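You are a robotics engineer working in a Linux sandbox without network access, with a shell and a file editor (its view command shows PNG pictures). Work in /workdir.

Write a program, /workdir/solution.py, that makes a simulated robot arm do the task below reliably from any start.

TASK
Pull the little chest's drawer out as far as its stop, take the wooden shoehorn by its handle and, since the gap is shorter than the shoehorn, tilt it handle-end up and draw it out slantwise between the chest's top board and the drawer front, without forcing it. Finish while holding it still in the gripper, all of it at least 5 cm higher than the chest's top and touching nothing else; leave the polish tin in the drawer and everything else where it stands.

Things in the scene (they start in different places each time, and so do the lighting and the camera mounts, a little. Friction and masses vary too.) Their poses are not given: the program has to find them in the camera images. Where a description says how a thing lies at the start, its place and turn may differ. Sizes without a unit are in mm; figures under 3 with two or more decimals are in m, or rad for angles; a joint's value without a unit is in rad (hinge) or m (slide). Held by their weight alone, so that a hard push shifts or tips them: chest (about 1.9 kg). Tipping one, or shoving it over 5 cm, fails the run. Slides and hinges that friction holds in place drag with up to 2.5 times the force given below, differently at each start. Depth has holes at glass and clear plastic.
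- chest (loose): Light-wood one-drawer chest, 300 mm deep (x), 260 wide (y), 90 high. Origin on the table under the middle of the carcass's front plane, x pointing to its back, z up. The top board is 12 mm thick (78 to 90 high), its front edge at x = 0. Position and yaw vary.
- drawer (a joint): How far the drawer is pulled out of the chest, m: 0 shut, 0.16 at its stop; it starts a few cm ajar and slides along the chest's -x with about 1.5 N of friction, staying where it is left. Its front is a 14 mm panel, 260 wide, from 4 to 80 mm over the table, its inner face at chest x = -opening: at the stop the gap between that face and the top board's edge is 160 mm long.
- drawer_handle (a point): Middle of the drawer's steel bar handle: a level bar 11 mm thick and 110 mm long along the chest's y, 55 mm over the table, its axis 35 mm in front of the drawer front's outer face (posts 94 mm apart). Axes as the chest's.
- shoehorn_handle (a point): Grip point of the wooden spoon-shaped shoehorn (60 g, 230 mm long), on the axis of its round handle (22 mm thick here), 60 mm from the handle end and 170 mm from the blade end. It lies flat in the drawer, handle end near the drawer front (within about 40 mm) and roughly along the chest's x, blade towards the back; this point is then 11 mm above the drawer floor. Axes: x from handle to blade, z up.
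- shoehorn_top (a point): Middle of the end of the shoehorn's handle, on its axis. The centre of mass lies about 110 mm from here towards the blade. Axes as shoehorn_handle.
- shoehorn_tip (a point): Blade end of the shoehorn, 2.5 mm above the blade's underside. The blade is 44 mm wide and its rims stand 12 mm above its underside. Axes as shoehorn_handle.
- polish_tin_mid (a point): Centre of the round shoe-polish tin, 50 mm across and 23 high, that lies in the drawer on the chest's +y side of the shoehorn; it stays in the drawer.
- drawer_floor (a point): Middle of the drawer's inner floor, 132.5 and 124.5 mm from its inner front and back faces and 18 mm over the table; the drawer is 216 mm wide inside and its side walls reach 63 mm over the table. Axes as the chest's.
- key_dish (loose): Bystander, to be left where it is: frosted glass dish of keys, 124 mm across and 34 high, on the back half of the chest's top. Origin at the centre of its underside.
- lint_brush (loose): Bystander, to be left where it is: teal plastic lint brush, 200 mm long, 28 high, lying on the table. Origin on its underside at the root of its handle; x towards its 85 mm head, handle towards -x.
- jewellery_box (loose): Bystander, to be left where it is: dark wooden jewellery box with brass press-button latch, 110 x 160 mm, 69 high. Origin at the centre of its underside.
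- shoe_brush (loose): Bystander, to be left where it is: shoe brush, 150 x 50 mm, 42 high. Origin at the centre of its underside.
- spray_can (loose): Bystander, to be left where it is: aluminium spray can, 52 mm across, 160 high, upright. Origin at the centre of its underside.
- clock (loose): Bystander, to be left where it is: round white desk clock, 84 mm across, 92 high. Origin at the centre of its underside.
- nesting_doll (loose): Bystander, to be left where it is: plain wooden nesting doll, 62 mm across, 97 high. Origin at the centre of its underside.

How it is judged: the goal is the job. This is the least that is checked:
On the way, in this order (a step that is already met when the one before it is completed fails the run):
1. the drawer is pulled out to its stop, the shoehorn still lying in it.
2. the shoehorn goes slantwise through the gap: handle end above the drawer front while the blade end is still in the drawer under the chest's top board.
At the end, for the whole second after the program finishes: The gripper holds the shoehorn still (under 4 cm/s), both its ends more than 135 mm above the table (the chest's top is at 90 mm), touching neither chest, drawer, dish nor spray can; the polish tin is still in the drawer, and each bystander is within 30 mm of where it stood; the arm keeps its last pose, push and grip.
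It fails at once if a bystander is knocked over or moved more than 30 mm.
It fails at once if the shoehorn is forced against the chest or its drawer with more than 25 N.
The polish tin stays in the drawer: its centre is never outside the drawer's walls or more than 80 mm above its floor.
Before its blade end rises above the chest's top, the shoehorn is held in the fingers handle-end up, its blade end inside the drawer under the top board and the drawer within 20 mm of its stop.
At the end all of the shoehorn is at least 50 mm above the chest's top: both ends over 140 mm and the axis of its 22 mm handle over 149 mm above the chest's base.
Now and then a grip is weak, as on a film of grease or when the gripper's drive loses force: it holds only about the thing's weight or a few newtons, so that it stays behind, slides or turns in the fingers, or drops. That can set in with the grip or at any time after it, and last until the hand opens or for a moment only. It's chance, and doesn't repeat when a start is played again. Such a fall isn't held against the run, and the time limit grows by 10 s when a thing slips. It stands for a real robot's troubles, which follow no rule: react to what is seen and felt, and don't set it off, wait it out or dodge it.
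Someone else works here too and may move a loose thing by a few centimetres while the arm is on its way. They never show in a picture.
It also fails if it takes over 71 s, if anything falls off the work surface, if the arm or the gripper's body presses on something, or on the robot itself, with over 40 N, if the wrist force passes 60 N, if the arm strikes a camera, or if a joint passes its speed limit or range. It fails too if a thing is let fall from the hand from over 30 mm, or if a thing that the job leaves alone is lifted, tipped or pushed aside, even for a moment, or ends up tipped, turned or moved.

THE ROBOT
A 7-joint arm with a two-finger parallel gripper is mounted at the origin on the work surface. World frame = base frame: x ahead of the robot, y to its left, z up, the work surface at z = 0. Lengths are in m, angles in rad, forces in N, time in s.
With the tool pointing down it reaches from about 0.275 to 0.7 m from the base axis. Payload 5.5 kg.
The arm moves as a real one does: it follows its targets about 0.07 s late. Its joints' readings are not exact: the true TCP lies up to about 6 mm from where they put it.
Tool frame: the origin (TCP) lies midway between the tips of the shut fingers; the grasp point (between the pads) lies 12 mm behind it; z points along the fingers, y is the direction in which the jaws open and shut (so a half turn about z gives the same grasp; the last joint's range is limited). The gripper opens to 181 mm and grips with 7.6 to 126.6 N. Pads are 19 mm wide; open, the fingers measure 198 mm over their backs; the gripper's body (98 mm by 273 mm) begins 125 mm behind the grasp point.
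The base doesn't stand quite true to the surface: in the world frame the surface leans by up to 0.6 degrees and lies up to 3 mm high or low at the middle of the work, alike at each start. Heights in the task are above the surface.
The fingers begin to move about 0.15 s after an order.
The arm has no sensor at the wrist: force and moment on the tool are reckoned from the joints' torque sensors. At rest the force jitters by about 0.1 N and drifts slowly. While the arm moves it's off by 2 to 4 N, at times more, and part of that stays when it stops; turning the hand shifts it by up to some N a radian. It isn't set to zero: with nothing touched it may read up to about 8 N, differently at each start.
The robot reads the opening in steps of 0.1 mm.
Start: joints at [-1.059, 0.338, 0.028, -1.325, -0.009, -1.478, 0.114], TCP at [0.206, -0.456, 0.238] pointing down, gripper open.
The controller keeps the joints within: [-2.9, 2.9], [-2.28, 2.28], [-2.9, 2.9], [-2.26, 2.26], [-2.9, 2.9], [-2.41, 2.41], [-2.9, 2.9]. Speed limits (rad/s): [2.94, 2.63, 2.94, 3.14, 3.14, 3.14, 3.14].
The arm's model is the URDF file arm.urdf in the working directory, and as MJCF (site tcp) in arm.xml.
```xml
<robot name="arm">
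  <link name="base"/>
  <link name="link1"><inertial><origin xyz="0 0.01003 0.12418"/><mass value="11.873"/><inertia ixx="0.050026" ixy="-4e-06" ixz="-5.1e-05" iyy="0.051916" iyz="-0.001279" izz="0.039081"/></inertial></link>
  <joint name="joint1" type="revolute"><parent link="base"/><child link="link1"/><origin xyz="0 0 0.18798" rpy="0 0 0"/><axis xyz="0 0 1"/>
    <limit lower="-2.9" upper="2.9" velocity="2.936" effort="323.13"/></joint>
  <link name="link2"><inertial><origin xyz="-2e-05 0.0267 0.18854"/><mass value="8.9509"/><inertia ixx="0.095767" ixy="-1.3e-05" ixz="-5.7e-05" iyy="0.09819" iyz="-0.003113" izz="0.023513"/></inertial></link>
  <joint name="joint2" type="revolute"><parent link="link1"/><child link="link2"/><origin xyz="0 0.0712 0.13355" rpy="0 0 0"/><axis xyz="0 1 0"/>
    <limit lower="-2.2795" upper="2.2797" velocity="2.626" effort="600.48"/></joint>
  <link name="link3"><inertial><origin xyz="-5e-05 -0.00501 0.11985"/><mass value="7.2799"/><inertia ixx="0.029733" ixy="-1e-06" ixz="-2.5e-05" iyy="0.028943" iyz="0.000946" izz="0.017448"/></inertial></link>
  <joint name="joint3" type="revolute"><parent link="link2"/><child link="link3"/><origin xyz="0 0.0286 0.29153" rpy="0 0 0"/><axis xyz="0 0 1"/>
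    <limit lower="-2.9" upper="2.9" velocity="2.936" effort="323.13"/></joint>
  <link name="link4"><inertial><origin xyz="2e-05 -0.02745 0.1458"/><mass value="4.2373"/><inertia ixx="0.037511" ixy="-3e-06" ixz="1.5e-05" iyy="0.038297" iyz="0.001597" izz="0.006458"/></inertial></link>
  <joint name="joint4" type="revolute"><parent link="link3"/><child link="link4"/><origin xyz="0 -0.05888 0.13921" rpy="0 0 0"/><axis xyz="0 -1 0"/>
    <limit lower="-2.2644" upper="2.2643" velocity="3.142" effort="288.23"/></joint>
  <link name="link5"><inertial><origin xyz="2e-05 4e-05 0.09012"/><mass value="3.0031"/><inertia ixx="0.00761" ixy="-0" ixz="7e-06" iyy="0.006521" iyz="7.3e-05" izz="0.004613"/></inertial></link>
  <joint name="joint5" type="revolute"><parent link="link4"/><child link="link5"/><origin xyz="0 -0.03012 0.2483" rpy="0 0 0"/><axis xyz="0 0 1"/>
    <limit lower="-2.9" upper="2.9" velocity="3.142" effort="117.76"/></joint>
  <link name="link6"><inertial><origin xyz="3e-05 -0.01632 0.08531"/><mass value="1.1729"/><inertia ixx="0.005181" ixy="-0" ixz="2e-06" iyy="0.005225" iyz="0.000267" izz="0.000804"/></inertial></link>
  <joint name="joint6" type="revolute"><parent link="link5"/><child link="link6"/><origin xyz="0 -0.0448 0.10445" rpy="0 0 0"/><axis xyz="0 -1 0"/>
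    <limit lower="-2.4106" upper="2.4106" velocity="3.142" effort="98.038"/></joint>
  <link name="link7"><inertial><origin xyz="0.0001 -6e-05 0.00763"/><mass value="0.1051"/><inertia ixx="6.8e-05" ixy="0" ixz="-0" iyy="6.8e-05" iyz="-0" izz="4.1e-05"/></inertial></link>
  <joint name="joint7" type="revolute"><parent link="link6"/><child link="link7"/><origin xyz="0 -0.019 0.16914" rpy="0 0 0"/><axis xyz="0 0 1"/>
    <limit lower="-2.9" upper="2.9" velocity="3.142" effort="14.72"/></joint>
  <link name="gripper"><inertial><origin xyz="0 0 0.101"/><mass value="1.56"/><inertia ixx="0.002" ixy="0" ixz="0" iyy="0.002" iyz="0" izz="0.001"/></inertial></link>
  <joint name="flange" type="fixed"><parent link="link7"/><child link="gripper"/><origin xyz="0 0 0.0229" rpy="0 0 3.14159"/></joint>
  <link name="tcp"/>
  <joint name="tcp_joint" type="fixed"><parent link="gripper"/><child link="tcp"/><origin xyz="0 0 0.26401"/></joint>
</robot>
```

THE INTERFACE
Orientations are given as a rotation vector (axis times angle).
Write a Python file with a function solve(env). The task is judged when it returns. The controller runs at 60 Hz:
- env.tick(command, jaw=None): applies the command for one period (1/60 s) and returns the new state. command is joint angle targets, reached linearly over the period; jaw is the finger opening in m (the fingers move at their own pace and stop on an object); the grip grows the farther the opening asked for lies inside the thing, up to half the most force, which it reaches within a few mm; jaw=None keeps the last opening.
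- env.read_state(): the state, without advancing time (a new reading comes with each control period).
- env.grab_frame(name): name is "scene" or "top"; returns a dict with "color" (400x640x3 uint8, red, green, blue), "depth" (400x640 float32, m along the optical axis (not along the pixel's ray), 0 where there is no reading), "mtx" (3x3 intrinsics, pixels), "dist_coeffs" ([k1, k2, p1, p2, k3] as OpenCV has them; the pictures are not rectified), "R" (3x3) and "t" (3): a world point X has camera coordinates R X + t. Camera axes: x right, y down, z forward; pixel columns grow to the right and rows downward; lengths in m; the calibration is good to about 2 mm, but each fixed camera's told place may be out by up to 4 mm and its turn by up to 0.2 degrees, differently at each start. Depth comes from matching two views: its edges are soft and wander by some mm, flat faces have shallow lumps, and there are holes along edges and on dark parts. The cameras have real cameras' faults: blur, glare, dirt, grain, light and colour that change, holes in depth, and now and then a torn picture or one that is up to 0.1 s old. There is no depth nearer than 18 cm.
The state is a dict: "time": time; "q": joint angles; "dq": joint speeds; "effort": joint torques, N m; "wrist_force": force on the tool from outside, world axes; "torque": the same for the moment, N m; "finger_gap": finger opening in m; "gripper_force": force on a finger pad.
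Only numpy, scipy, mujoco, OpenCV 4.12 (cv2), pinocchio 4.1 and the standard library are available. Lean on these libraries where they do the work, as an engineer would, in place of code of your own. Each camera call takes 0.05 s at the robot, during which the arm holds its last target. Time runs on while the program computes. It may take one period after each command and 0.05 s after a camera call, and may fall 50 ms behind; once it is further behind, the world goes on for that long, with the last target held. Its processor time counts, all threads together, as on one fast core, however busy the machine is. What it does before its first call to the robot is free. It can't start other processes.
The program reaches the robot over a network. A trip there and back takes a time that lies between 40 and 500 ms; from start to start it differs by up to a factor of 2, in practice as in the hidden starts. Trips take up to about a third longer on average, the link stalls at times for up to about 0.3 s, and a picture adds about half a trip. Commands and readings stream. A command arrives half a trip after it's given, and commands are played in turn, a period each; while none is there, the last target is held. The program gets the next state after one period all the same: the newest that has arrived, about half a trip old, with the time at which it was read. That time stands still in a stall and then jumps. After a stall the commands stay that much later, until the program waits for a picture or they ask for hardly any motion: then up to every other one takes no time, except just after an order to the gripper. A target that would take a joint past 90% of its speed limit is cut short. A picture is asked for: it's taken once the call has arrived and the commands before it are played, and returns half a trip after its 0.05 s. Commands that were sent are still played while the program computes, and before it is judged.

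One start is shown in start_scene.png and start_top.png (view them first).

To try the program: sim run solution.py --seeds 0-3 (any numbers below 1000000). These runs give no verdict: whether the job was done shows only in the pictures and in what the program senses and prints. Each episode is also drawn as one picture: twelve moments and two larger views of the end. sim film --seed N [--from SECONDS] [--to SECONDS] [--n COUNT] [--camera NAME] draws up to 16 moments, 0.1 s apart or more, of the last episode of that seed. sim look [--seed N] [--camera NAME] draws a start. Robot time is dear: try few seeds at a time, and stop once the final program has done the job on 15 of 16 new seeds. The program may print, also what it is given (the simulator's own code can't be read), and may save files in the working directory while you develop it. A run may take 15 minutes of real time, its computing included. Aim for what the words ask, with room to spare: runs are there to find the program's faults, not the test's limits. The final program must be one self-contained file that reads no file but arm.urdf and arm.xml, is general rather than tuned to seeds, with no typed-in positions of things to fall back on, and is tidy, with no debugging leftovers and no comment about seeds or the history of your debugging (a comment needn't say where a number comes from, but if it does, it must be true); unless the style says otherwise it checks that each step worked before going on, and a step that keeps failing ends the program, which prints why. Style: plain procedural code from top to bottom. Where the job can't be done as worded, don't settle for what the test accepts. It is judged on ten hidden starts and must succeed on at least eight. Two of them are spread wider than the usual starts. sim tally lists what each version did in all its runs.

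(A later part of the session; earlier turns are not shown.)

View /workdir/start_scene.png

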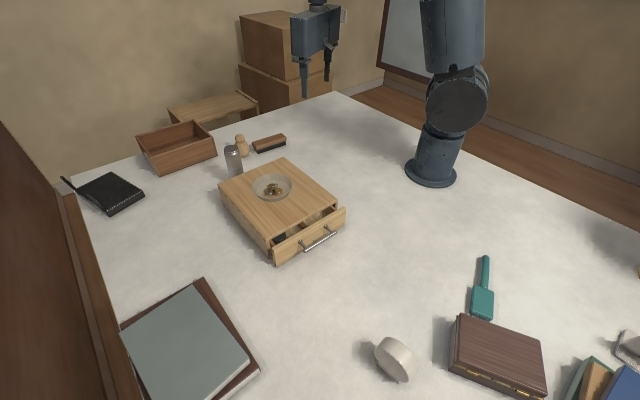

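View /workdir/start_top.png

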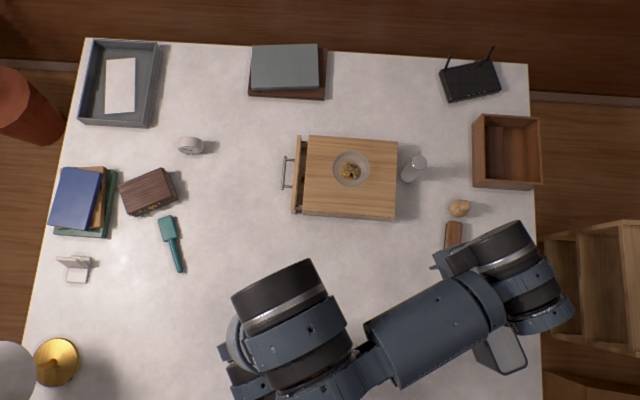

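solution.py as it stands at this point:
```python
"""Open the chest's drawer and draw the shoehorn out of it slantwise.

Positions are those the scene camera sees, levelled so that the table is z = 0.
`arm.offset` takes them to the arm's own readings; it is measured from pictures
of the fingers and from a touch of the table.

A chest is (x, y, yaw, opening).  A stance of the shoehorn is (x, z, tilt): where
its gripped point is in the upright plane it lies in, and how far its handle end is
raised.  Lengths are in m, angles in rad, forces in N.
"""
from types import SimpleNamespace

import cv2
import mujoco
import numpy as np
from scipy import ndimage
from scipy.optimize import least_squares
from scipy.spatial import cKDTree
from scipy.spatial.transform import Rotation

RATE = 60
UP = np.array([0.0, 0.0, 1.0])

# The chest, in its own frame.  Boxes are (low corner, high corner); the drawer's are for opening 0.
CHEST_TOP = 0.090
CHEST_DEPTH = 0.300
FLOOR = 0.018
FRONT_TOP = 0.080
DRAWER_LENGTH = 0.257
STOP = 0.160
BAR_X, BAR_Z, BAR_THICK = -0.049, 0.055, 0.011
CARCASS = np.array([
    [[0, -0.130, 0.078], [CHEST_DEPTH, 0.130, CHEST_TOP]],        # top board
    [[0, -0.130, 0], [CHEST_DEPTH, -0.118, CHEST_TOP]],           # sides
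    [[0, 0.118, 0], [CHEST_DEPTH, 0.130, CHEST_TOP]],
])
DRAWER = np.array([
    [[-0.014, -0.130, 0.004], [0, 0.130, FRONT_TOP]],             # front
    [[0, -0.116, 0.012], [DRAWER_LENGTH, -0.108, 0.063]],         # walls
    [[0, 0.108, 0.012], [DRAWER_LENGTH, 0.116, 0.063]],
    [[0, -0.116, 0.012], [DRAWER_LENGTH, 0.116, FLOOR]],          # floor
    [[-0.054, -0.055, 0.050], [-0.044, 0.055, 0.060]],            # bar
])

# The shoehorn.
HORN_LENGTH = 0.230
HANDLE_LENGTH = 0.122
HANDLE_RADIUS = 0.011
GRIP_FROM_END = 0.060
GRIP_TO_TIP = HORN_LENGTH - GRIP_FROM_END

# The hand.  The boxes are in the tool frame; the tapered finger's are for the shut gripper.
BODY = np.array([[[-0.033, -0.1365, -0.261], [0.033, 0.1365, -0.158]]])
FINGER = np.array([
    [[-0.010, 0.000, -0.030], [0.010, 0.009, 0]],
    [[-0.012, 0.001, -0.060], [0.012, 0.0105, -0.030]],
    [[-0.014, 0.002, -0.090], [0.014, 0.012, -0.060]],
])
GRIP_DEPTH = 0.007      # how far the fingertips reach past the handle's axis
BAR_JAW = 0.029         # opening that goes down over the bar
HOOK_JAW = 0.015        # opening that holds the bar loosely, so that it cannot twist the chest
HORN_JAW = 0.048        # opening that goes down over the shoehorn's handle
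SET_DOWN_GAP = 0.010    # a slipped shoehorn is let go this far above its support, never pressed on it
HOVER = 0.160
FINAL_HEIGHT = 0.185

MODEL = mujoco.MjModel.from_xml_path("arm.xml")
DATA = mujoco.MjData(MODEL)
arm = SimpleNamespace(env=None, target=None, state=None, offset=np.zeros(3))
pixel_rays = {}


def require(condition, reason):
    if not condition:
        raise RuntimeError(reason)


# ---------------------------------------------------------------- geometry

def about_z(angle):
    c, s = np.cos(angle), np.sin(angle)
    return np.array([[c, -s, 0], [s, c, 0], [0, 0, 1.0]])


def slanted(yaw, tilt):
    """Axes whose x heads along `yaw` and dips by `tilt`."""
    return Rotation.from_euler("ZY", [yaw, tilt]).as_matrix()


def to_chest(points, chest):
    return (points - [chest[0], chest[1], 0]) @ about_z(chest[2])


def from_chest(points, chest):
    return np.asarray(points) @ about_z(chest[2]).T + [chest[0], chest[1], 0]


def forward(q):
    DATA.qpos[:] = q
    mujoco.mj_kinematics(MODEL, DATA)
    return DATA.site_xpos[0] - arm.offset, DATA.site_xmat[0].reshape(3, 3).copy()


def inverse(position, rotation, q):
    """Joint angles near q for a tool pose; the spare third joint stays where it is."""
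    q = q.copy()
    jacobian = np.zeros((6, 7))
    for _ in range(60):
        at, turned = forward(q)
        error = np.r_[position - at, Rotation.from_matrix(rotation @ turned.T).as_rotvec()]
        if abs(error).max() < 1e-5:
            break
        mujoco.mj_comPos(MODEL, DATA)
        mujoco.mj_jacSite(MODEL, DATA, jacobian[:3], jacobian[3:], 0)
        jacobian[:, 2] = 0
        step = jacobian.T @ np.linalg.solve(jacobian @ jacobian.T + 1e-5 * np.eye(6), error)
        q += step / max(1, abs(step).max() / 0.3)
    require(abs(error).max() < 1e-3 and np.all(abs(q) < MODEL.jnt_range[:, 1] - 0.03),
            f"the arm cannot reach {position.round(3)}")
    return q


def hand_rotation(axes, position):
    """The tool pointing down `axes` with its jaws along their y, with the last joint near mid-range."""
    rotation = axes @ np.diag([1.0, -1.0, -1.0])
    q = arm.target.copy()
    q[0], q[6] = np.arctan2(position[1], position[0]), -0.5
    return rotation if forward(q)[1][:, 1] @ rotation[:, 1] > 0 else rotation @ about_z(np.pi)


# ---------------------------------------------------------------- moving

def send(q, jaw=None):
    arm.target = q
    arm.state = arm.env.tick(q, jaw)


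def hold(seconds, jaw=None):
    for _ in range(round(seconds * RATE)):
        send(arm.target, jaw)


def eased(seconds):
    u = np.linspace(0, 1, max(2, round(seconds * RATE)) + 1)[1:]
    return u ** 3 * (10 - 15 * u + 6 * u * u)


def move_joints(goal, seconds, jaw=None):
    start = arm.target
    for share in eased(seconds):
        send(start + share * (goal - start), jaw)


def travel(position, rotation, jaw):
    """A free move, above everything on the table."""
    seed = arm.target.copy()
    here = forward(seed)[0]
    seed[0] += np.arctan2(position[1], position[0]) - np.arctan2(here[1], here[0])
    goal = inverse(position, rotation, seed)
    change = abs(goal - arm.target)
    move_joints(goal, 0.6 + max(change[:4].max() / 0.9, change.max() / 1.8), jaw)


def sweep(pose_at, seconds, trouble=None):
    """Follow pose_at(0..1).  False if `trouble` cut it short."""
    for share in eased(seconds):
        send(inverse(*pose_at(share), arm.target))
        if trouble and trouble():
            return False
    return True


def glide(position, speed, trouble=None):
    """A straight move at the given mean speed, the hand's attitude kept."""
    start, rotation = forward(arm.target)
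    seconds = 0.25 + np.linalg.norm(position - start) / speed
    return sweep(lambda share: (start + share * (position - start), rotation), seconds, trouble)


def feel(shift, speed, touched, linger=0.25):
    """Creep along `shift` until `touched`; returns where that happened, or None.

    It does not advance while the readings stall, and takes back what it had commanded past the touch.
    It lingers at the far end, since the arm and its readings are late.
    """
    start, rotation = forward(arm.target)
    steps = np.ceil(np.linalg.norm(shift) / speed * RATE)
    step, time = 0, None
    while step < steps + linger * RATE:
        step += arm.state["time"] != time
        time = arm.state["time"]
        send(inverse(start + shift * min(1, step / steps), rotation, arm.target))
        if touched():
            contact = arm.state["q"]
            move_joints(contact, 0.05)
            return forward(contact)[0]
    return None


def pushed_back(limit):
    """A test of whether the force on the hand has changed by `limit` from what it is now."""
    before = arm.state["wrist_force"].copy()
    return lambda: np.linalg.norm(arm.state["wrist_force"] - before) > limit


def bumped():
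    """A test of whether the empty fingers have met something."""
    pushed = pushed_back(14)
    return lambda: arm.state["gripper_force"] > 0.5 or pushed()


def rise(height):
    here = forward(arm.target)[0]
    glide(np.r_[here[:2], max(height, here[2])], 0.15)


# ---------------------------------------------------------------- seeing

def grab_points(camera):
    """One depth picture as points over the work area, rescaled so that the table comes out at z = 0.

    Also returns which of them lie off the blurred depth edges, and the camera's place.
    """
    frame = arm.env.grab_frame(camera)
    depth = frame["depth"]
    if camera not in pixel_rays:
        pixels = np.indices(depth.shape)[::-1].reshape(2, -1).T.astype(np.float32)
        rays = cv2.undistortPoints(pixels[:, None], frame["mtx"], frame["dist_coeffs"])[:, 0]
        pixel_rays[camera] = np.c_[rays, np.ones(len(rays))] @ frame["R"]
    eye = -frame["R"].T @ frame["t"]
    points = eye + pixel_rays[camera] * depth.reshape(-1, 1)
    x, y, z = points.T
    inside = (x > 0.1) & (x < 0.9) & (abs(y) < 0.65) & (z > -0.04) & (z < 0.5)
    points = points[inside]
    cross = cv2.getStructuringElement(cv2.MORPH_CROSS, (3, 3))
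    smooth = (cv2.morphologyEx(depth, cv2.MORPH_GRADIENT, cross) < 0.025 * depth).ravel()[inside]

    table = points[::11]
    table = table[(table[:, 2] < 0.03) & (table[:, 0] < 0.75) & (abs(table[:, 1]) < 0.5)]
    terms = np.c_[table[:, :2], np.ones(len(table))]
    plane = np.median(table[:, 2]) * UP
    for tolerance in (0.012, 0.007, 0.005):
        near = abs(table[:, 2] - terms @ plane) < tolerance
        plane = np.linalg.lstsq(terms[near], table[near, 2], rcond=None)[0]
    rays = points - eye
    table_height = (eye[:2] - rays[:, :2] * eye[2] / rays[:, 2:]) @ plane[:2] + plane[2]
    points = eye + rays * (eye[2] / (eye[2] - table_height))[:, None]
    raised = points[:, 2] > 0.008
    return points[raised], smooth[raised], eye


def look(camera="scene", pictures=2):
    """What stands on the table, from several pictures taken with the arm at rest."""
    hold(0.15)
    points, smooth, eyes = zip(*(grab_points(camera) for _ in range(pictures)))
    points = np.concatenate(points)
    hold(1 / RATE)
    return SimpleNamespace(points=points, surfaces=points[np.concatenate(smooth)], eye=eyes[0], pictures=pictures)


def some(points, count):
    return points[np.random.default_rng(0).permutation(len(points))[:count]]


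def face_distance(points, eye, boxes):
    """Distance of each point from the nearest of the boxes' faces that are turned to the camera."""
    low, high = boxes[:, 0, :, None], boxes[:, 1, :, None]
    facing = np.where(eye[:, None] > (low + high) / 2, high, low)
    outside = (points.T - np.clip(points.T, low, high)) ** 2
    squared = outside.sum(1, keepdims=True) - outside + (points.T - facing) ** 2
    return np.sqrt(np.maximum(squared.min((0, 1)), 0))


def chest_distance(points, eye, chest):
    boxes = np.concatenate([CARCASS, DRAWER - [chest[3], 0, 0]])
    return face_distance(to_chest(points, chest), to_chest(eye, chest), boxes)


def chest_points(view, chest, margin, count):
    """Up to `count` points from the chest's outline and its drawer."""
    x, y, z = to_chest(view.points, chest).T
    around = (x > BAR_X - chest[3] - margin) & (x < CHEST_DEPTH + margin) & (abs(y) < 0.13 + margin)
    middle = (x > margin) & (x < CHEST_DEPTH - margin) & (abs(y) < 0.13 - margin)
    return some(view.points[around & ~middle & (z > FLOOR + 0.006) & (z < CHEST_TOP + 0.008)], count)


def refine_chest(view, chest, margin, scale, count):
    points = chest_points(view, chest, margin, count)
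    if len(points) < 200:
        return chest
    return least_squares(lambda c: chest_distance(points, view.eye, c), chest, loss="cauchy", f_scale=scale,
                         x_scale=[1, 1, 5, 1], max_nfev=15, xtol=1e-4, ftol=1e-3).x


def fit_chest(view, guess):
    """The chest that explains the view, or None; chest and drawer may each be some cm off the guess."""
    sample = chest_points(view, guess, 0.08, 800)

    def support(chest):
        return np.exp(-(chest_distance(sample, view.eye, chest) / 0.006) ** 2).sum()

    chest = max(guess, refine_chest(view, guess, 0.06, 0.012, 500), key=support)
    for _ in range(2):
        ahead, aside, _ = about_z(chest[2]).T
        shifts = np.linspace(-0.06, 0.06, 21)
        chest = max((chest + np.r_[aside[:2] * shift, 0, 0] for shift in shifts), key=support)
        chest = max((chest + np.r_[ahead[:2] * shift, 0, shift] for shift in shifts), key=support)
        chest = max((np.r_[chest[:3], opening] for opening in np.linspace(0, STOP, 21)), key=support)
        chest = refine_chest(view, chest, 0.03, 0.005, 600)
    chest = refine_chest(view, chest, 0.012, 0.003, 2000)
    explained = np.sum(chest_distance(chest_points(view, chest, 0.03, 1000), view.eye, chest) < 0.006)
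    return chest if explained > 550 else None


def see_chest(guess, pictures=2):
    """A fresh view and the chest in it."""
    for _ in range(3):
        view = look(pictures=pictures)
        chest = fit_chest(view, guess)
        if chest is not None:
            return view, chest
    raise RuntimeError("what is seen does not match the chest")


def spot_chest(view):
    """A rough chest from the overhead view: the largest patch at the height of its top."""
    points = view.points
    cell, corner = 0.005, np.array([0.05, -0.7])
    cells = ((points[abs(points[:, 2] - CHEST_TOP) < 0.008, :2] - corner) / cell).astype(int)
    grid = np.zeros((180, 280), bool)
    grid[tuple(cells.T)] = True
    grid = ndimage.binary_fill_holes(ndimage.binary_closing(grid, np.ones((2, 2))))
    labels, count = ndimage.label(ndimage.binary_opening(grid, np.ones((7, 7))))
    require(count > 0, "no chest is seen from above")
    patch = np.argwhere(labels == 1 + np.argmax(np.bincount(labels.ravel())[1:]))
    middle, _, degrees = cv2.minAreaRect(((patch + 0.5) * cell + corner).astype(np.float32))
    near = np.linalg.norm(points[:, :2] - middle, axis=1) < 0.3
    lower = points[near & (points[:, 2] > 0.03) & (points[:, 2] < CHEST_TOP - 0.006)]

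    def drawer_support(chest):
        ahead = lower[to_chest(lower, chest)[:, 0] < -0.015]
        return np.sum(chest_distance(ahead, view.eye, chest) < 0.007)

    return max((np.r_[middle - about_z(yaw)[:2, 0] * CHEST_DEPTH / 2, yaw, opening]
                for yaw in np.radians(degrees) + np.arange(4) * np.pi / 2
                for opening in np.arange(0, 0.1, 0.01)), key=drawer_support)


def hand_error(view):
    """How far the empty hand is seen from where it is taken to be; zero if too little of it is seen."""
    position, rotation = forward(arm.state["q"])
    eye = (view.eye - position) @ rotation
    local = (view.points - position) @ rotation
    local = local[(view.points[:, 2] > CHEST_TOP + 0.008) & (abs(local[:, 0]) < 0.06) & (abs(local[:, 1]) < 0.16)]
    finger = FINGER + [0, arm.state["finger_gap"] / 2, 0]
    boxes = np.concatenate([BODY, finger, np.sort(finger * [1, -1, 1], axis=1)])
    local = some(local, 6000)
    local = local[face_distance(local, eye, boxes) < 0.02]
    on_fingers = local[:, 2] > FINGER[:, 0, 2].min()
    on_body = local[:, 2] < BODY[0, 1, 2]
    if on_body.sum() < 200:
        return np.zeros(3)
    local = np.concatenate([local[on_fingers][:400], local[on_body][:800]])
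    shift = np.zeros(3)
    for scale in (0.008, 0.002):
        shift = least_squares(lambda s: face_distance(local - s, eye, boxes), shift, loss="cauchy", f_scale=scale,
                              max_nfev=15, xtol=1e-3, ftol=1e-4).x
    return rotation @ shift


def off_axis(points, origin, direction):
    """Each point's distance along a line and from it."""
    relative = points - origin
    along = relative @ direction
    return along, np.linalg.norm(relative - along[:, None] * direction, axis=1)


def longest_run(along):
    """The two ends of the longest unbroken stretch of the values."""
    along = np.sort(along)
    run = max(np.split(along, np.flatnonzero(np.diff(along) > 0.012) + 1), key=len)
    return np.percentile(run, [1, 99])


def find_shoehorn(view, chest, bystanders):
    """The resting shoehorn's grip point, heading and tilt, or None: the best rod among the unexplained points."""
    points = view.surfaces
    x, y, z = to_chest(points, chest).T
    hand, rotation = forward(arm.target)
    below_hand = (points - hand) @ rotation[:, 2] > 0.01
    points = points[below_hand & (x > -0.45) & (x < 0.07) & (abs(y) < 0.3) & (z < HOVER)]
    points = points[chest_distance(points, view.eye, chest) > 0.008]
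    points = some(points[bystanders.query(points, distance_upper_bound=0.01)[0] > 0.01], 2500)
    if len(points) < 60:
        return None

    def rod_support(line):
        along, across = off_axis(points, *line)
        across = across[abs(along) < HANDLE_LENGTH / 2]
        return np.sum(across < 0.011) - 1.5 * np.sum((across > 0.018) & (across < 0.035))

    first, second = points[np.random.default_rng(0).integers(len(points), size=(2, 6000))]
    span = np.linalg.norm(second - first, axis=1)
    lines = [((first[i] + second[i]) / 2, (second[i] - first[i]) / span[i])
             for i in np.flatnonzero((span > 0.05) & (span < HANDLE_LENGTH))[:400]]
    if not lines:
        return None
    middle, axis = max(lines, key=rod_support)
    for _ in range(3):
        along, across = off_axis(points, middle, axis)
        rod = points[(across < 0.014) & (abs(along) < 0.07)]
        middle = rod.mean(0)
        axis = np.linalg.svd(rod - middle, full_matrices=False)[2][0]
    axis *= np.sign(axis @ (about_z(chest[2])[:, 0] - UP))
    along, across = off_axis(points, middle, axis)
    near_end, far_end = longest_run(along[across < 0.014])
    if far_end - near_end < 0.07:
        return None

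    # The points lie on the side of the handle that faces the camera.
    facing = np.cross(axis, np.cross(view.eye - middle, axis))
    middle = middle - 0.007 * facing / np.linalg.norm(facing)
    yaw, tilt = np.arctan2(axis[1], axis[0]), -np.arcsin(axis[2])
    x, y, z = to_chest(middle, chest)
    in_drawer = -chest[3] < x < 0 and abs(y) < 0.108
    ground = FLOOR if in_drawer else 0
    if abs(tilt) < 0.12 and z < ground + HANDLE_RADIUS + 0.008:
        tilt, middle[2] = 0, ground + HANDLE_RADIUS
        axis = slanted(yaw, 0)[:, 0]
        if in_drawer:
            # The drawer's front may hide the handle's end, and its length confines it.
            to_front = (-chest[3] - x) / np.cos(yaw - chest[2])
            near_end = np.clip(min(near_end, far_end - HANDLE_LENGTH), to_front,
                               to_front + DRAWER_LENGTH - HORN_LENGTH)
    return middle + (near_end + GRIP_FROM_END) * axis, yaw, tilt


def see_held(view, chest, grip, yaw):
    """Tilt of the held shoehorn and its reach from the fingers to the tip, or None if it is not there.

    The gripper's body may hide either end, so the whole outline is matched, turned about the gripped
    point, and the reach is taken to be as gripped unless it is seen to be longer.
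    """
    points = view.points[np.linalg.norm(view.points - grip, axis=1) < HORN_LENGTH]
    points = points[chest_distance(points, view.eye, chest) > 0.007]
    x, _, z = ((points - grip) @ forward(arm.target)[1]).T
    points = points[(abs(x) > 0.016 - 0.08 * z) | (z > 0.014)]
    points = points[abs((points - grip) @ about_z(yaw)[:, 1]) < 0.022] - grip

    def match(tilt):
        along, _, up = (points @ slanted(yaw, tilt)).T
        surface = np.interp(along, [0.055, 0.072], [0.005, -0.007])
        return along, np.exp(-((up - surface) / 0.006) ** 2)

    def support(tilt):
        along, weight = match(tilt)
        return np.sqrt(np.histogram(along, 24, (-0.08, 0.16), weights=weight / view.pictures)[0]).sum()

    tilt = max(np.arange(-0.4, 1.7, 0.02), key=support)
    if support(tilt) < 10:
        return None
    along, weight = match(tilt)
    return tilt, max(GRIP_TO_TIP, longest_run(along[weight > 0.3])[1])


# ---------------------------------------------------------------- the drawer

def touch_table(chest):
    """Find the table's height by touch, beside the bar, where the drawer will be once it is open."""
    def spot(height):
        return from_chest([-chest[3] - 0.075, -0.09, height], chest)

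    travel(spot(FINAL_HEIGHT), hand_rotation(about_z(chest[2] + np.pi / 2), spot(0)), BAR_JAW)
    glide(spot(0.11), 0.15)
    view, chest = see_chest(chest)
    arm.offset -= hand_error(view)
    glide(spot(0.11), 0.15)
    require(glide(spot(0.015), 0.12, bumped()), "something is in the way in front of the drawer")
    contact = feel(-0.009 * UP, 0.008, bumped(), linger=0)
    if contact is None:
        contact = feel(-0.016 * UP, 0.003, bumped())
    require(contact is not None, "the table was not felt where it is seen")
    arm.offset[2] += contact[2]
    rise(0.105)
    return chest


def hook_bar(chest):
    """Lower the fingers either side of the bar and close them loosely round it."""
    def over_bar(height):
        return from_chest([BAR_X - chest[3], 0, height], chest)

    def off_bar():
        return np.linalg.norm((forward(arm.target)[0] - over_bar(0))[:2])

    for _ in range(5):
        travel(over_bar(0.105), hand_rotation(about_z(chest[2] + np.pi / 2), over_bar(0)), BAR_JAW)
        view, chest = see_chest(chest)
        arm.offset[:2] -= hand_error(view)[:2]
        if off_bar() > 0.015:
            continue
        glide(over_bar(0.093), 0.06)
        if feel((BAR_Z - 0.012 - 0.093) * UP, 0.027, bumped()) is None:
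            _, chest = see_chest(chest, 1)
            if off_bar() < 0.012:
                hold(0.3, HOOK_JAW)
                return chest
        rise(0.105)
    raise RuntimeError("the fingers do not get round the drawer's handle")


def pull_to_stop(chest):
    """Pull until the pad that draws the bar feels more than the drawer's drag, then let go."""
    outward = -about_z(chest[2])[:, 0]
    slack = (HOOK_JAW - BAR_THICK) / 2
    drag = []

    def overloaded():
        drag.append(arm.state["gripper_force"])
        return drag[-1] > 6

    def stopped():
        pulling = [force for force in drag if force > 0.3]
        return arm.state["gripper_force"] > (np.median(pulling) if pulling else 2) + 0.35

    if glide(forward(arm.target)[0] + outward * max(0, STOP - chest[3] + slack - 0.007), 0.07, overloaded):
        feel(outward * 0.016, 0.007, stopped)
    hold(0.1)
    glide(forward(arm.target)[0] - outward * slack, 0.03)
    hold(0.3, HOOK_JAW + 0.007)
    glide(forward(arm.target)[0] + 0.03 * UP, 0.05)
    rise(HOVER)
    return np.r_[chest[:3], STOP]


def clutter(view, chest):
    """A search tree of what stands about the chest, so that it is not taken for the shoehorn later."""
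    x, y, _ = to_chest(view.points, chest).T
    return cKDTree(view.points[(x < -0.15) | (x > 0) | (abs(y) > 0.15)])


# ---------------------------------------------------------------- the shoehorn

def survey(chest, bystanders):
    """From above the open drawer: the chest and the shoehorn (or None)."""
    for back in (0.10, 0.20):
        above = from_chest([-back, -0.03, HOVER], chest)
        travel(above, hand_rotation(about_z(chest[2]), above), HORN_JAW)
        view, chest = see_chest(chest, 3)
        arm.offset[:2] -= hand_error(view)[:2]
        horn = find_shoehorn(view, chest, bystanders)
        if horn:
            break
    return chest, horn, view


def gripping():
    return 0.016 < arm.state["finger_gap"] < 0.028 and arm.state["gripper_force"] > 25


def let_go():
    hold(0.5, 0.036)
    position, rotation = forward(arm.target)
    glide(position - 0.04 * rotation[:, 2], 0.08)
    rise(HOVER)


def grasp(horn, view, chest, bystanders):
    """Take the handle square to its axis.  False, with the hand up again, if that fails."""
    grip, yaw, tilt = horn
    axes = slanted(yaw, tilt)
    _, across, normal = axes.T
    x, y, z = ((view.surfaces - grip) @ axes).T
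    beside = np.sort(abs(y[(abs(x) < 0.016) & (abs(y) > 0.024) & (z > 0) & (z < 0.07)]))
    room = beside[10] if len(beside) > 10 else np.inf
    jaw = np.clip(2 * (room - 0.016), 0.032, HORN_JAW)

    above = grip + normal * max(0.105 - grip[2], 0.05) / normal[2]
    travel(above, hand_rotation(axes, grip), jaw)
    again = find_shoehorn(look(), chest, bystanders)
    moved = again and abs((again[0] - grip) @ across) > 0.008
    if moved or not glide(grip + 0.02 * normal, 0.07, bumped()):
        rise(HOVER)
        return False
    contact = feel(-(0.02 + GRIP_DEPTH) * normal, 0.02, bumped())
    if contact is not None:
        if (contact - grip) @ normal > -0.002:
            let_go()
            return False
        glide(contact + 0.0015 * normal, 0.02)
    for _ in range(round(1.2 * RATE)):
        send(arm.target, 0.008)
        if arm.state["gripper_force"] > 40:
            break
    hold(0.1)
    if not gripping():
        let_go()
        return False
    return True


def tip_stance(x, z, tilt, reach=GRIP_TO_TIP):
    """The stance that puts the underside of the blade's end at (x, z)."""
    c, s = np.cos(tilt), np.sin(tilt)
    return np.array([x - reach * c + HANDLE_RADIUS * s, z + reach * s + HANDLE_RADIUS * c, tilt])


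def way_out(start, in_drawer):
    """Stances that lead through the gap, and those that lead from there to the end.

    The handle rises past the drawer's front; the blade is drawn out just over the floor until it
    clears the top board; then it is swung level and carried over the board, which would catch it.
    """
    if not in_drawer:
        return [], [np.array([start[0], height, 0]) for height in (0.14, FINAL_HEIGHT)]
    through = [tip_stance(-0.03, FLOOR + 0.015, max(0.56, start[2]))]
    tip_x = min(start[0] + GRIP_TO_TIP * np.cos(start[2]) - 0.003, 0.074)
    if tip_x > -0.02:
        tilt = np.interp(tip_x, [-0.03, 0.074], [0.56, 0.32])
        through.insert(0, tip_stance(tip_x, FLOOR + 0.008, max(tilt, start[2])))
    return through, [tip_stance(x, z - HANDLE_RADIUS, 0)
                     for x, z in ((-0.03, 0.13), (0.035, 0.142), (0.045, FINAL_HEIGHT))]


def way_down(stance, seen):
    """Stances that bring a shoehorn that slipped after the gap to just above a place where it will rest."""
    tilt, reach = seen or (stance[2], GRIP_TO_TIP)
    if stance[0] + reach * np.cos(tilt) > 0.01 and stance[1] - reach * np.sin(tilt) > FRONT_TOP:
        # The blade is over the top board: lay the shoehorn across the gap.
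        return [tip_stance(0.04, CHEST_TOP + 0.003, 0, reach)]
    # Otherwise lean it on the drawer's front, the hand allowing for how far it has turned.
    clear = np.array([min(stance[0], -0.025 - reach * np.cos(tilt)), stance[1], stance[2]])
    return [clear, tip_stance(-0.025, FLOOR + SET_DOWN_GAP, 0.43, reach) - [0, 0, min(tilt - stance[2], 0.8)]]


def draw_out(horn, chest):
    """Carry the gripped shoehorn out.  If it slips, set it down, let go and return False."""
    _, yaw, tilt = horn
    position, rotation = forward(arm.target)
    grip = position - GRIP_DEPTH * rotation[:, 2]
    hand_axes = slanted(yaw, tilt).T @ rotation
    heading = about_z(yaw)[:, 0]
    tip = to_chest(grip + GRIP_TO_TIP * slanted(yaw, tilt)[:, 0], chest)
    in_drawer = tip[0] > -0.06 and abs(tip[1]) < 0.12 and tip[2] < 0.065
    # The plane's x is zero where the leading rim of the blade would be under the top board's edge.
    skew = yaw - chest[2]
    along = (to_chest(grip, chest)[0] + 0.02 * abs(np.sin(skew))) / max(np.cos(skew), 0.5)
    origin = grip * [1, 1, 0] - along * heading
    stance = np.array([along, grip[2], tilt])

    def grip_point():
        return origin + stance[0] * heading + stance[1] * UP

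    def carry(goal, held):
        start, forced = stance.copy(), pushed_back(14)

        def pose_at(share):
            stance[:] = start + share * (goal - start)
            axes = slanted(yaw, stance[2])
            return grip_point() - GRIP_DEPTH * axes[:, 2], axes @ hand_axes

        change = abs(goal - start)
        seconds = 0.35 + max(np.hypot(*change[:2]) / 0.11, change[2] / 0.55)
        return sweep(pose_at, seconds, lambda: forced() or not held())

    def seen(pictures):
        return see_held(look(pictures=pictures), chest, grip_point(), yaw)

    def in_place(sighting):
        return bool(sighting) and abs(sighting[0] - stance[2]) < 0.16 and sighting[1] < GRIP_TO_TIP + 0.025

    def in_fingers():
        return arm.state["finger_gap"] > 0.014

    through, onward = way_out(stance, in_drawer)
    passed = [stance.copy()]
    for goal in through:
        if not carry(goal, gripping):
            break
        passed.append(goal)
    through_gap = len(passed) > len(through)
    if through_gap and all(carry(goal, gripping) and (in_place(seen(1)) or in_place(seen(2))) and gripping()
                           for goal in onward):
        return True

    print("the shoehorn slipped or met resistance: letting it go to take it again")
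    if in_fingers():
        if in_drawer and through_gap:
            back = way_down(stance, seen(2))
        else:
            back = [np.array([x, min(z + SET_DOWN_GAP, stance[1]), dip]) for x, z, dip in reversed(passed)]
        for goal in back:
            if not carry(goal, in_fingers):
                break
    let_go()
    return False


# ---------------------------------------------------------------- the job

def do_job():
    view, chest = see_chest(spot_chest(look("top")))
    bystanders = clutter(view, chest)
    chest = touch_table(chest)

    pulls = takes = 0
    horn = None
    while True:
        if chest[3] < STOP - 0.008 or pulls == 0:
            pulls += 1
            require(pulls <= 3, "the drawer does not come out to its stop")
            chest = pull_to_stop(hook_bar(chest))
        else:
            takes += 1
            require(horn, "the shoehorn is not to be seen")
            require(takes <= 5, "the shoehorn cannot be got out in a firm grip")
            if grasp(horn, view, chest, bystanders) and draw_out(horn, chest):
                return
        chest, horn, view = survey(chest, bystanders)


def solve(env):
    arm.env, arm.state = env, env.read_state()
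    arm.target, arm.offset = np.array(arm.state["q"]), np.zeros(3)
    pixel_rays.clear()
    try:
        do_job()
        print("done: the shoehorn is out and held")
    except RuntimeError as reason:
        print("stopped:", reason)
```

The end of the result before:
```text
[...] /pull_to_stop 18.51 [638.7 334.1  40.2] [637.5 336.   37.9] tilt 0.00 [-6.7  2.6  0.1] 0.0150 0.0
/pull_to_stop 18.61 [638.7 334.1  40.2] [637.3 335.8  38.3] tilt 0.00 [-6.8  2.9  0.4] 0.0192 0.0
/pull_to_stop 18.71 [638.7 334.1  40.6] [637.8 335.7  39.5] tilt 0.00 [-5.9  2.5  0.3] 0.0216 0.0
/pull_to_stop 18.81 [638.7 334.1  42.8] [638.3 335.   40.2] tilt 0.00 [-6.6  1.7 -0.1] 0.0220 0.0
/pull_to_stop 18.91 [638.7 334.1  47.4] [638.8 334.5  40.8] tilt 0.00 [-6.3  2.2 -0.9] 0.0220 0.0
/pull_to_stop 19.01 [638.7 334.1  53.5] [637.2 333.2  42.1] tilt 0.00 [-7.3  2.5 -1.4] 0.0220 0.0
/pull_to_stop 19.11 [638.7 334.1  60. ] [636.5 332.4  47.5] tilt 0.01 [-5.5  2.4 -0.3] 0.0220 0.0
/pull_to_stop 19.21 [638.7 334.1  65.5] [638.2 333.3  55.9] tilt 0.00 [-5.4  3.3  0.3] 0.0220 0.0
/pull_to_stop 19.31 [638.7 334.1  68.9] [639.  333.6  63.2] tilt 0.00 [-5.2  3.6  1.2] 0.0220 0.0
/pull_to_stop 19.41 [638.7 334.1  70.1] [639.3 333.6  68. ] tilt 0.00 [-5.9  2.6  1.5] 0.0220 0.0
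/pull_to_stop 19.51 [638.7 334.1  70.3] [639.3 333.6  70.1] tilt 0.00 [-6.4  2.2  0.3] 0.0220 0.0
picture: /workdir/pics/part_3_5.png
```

```bash
cd /workdir; python3 - <<'E'
s=open('solution.py').read()
def rep(a,b):
    global s
    assert s.count(a)==1,(a,s.count(a)); s=s.replace(a,b)
rep('''def inverse(position, rotation, q):
    """Joint angles near q for a tool pose; the spare third joint stays where it is."""
    q = q.copy()
''','''def within_reach(position, rotation):
    """The tool's rotation, leant just enough to keep the elbow from going straight or folding up."""
    wrist = position + arm.offset - WRIST_TO_TIPS * rotation[:, 2] - SHOULDER
    span = np.linalg.norm(wrist)
    axis = np.cross(rotation[:, 2], wrist / span)
    lean = axis * (span - np.clip(span, *WRIST_SPAN)) / (WRIST_TO_TIPS * axis @ axis)
    require(np.linalg.norm(lean) < 0.3, f"the arm cannot reach {position.round(3)}")
    return Rotation.from_rotvec(lean).as_matrix() @ rotation


def inverse(position, rotation, q):
    """Joint angles near q for a tool pose; the spare third joint stays where it is."""
    rotation = within_reach(position, rotation)
    q = q.copy()
''')
rep('''MODEL = mujoco''','''# The arm.
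SHOULDER = np.array([0, 0, 0.3215])
WRIST_TO_TIPS = 0.456
WRIST_SPAN = (0.365, 0.765)     # distances from shoulder to wrist at which the elbow works well
MODEL = mujoco''')
a=s.index('def find_shoehorn'); b=s.index('    # The points lie on the side')
s=s[:a]+'''def find_rod(points):
    """The best handle-sized rod among the points, with little else around it, as (middle, axis, ends), or None."""
    if len(points) < 60:
        return None
    points = some(points, 2500)

    def support(line):
        along, across = off_axis(points, *line)
        across = across[abs(along) < HANDLE_LENGTH / 2]
        return np.sum(across < HANDLE_RADIUS) - 1.5 * np.sum((across > 0.018) & (across < 0.035))

    first, second = points[np.random.default_rng(0).integers(len(points), size=(2, 6000))]
    span = np.linalg.norm(second - first, axis=1)
    lines = [((first[i] + second[i]) / 2, (second[i] - first[i]) / span[i])
             for i in np.flatnonzero((span > 0.05) & (span < HANDLE_LENGTH))[:400]]
    if not lines:
        return None
    middle, axis = max(lines, key=support)
    for _ in range(3):
        along, across = off_axis(points, middle, axis)
        rod = points[(across < 0.014) & (abs(along) < 0.07)]
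        middle = rod.mean(0)
        axis = np.linalg.svd(rod - middle, full_matrices=False)[2][0]
    along, across = off_axis(points, middle, axis)
    ends = longest_run(along[across < 0.014])
    return (middle, axis, ends) if ends[1] - ends[0] > 0.065 and len(rod) > 60 else None


def find_shoehorn(view, chest, bystanders):
    """The resting shoehorn's grip point, heading and tilt, or None.  It is sought at the drawer, then about it."""
    points = view.surfaces
    hand, rotation = forward(arm.target)
    x, y, z = to_chest(points, chest).T
    below_hand = (points - hand) @ rotation[:, 2] > 0.01
    points = points[below_hand & (x > -0.45) & (x < 0.07) & (abs(y) < 0.3) & (z < HOVER)]
    points = points[chest_distance(points, view.eye, chest) > 0.008]
    x, y, z = to_chest(points, chest).T
    new = bystanders.query(points, distance_upper_bound=0.01)[0] > 0.01
    at_drawer = (abs(y) < 0.11) & ((x > -chest[3]) | (new & (z > FRONT_TOP - 0.01)))
    rod = find_rod(points[at_drawer]) or find_rod(points[at_drawer | new])
    if not rod:
        return None
    middle, axis, (near_end, far_end) = rod
    # The blade is the end that lies further back or lower down.
    if axis @ (about_z(chest[2])[:, 0] - UP) < 0:
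        axis, near_end, far_end = -axis, -far_end, -near_end

'''+s[b:]
rep('''        if horn:
            break
    return chest, horn, view''','''        if horn or chest[3] < STOP / 2:
            break
    return chest, horn, view''')
rep("_, across, normal = axes.T","normal = axes[:, 2]")
rep('''    again = find_shoehorn(look(), chest, bystanders)
    moved = again and abs((again[0] - grip) @ across) > 0.008
''','''    view, chest_now = see_chest(chest)
    horn_now = find_shoehorn(view, chest_now, bystanders) or horn
    moved = (np.linalg.norm(chest_now[:2] - chest[:2]) > 0.008
             or np.any(abs((horn_now[0] - grip) @ axes) > [0.02, 0.008, 0.015]))
''')
rep('''        if chest[3] < STOP - 0.008 or pulls == 0:
''','''        shortfall_allowed = 0.004 if pulls + takes == 1 else 0.010
        if pulls == 0 or chest[3] < STOP - shortfall_allowed:
''')
rep('''    rise(HOVER)
    return np.r_[chest[:3], STOP]''','''    rise(0.12)
    return np.r_[chest[:3], STOP]''')
open('solution.py','w').write(s)
E
cat > kin.py <<'E'
import numpy as np, solution as S, itertools, io, contextlib
from types import SimpleNamespace as N
q0=np.array([-1.059,0.338,0.028,-1.325,-0.009,-1.478,0.114]); lim=np.array([2.94,2.63,2.94,3.14,3.14,3.14,3.14])
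def run(c,hy,skew):
    st=dict(time=0,q=q0,wrist_force=np.zeros(3),gripper_force=0,finger_gap=.18); Q=[q0]; jw=[.18]; c=np.array(c); P=[]
    def tick(q,jaw):
        if jaw is not None: jw[0]=jaw
        Q.append(q); p,R=S.forward(q); P.append(np.r_[p,R[:,2]]); held=jw[0]<.01
        if jw[0]==S.HOOK_JAW: c[3]=.16
        return dict(time=len(Q)/60,q=q,wrist_force=np.zeros(3),gripper_force=63 if held else 5*(p[2]<0),finger_gap=.021 if held else jw[0])
    v=N(points=np.zeros((1,3)),surfaces=np.zeros((1,3)))
    S.look=lambda *a,**k:v; S.spot_chest=lambda v:c.copy(); S.see_chest=lambda g,p=2:(v,c.copy()); S.hand_error=lambda v:np.zeros(3)
    S.clutter=lambda *a:None; S.find_shoehorn=lambda *a:(S.from_chest([-.085,hy,.029],c),c[2]+skew,0); S.see_held=lambda *a:(0,.17)
    o=io.StringIO()
    with contextlib.redirect_stdout(o): S.solve(N(tick=tick,read_state=lambda:st))
    Q=np.array(Q);P=np.array(P); far=P[:,1]<-.28
    return o.getvalue()[:45].strip(),(abs(np.diff(Q,axis=0))*60/lim).max().round(2) if len(Q)>1 else 0,abs(Q).max(0)[[3,5,6]].round(2),'minz over can %.3f'%P[far,2].min(),'end lean %.2f'%np.arccos(-P[-1,5])
for x,y,a in itertools.product((.40,.69),(-.2,.18),(-.65,0,.65)):
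    print(x,y,a,*run([x,y,-np.pi/2+a,.03],-.06 if x<.5 else .0,.15*np.sign(a)))
E
python3 kin.py
```

```text
0.4 -0.2 -0.65 done: the shoehorn is out and held 0.66 [2.05 1.48 1.67] minz over can 0.215 end lean 0.00
0.4 -0.2 0 done: the shoehorn is out and held 0.68 [2.21 1.48 2.31] minz over can 0.221 end lean 0.00
0.4 -0.2 0.65 done: the shoehorn is out and held 0.58 [2.21 1.56 1.07] minz over can 0.214 end lean 0.00
0.4 0.18 -0.65 done: the shoehorn is out and held 0.64 [2.11 1.48 1.88] minz over can 0.223 end lean 0.00
0.4 0.18 0 done: the shoehorn is out and held 0.66 [2.   1.48 1.58] minz over can 0.225 end lean 0.00
0.4 0.18 0.65 done: the shoehorn is out and held 0.68 [2.21 1.48 2.22] minz over can 0.229 end lean 0.00
0.69 -0.2 -0.65 done: the shoehorn is out and held 0.74 [1.32 1.7  1.26] minz over can 0.216 end lean 0.17
0.69 -0.2 0 done: the shoehorn is out and held 0.66 [1.33 1.81 1.83] minz over can 0.208 end lean nan
0.69 -0.2 0.65 done: the shoehorn is out and held 0.79 [1.48 2.   0.85] minz over can 0.201 end lean nan
0.69 0.18 -0.65 done: the shoehorn is out and held 1.06 [1.32 1.61 1.97] minz over can 0.230 end lean 0.26
0.69 0.18 0 done: the shoehorn is out and held 0.66 [1.32 1.69 1.44] minz over can 0.227 end lean 0.12
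0.69 0.18 0.65 done: the shoehorn is out and held 0.66 [1.39 1.88 2.06] minz over can 0.220 end lean 0.00
/workdir/kin.py:17: RuntimeWarning: invalid value encountered in arccos
  return o.getvalue()[:45].strip(),(abs(np.diff(Q,axis=0))*60/lim).max().round(2) if len(Q)>1 else 0,abs(Q).max(0)[[3,5,6]].round(2),'minz over can %.3f'%P[far,2].min(),'end lean %.2f'%np.arccos(-P[-1,5])
```

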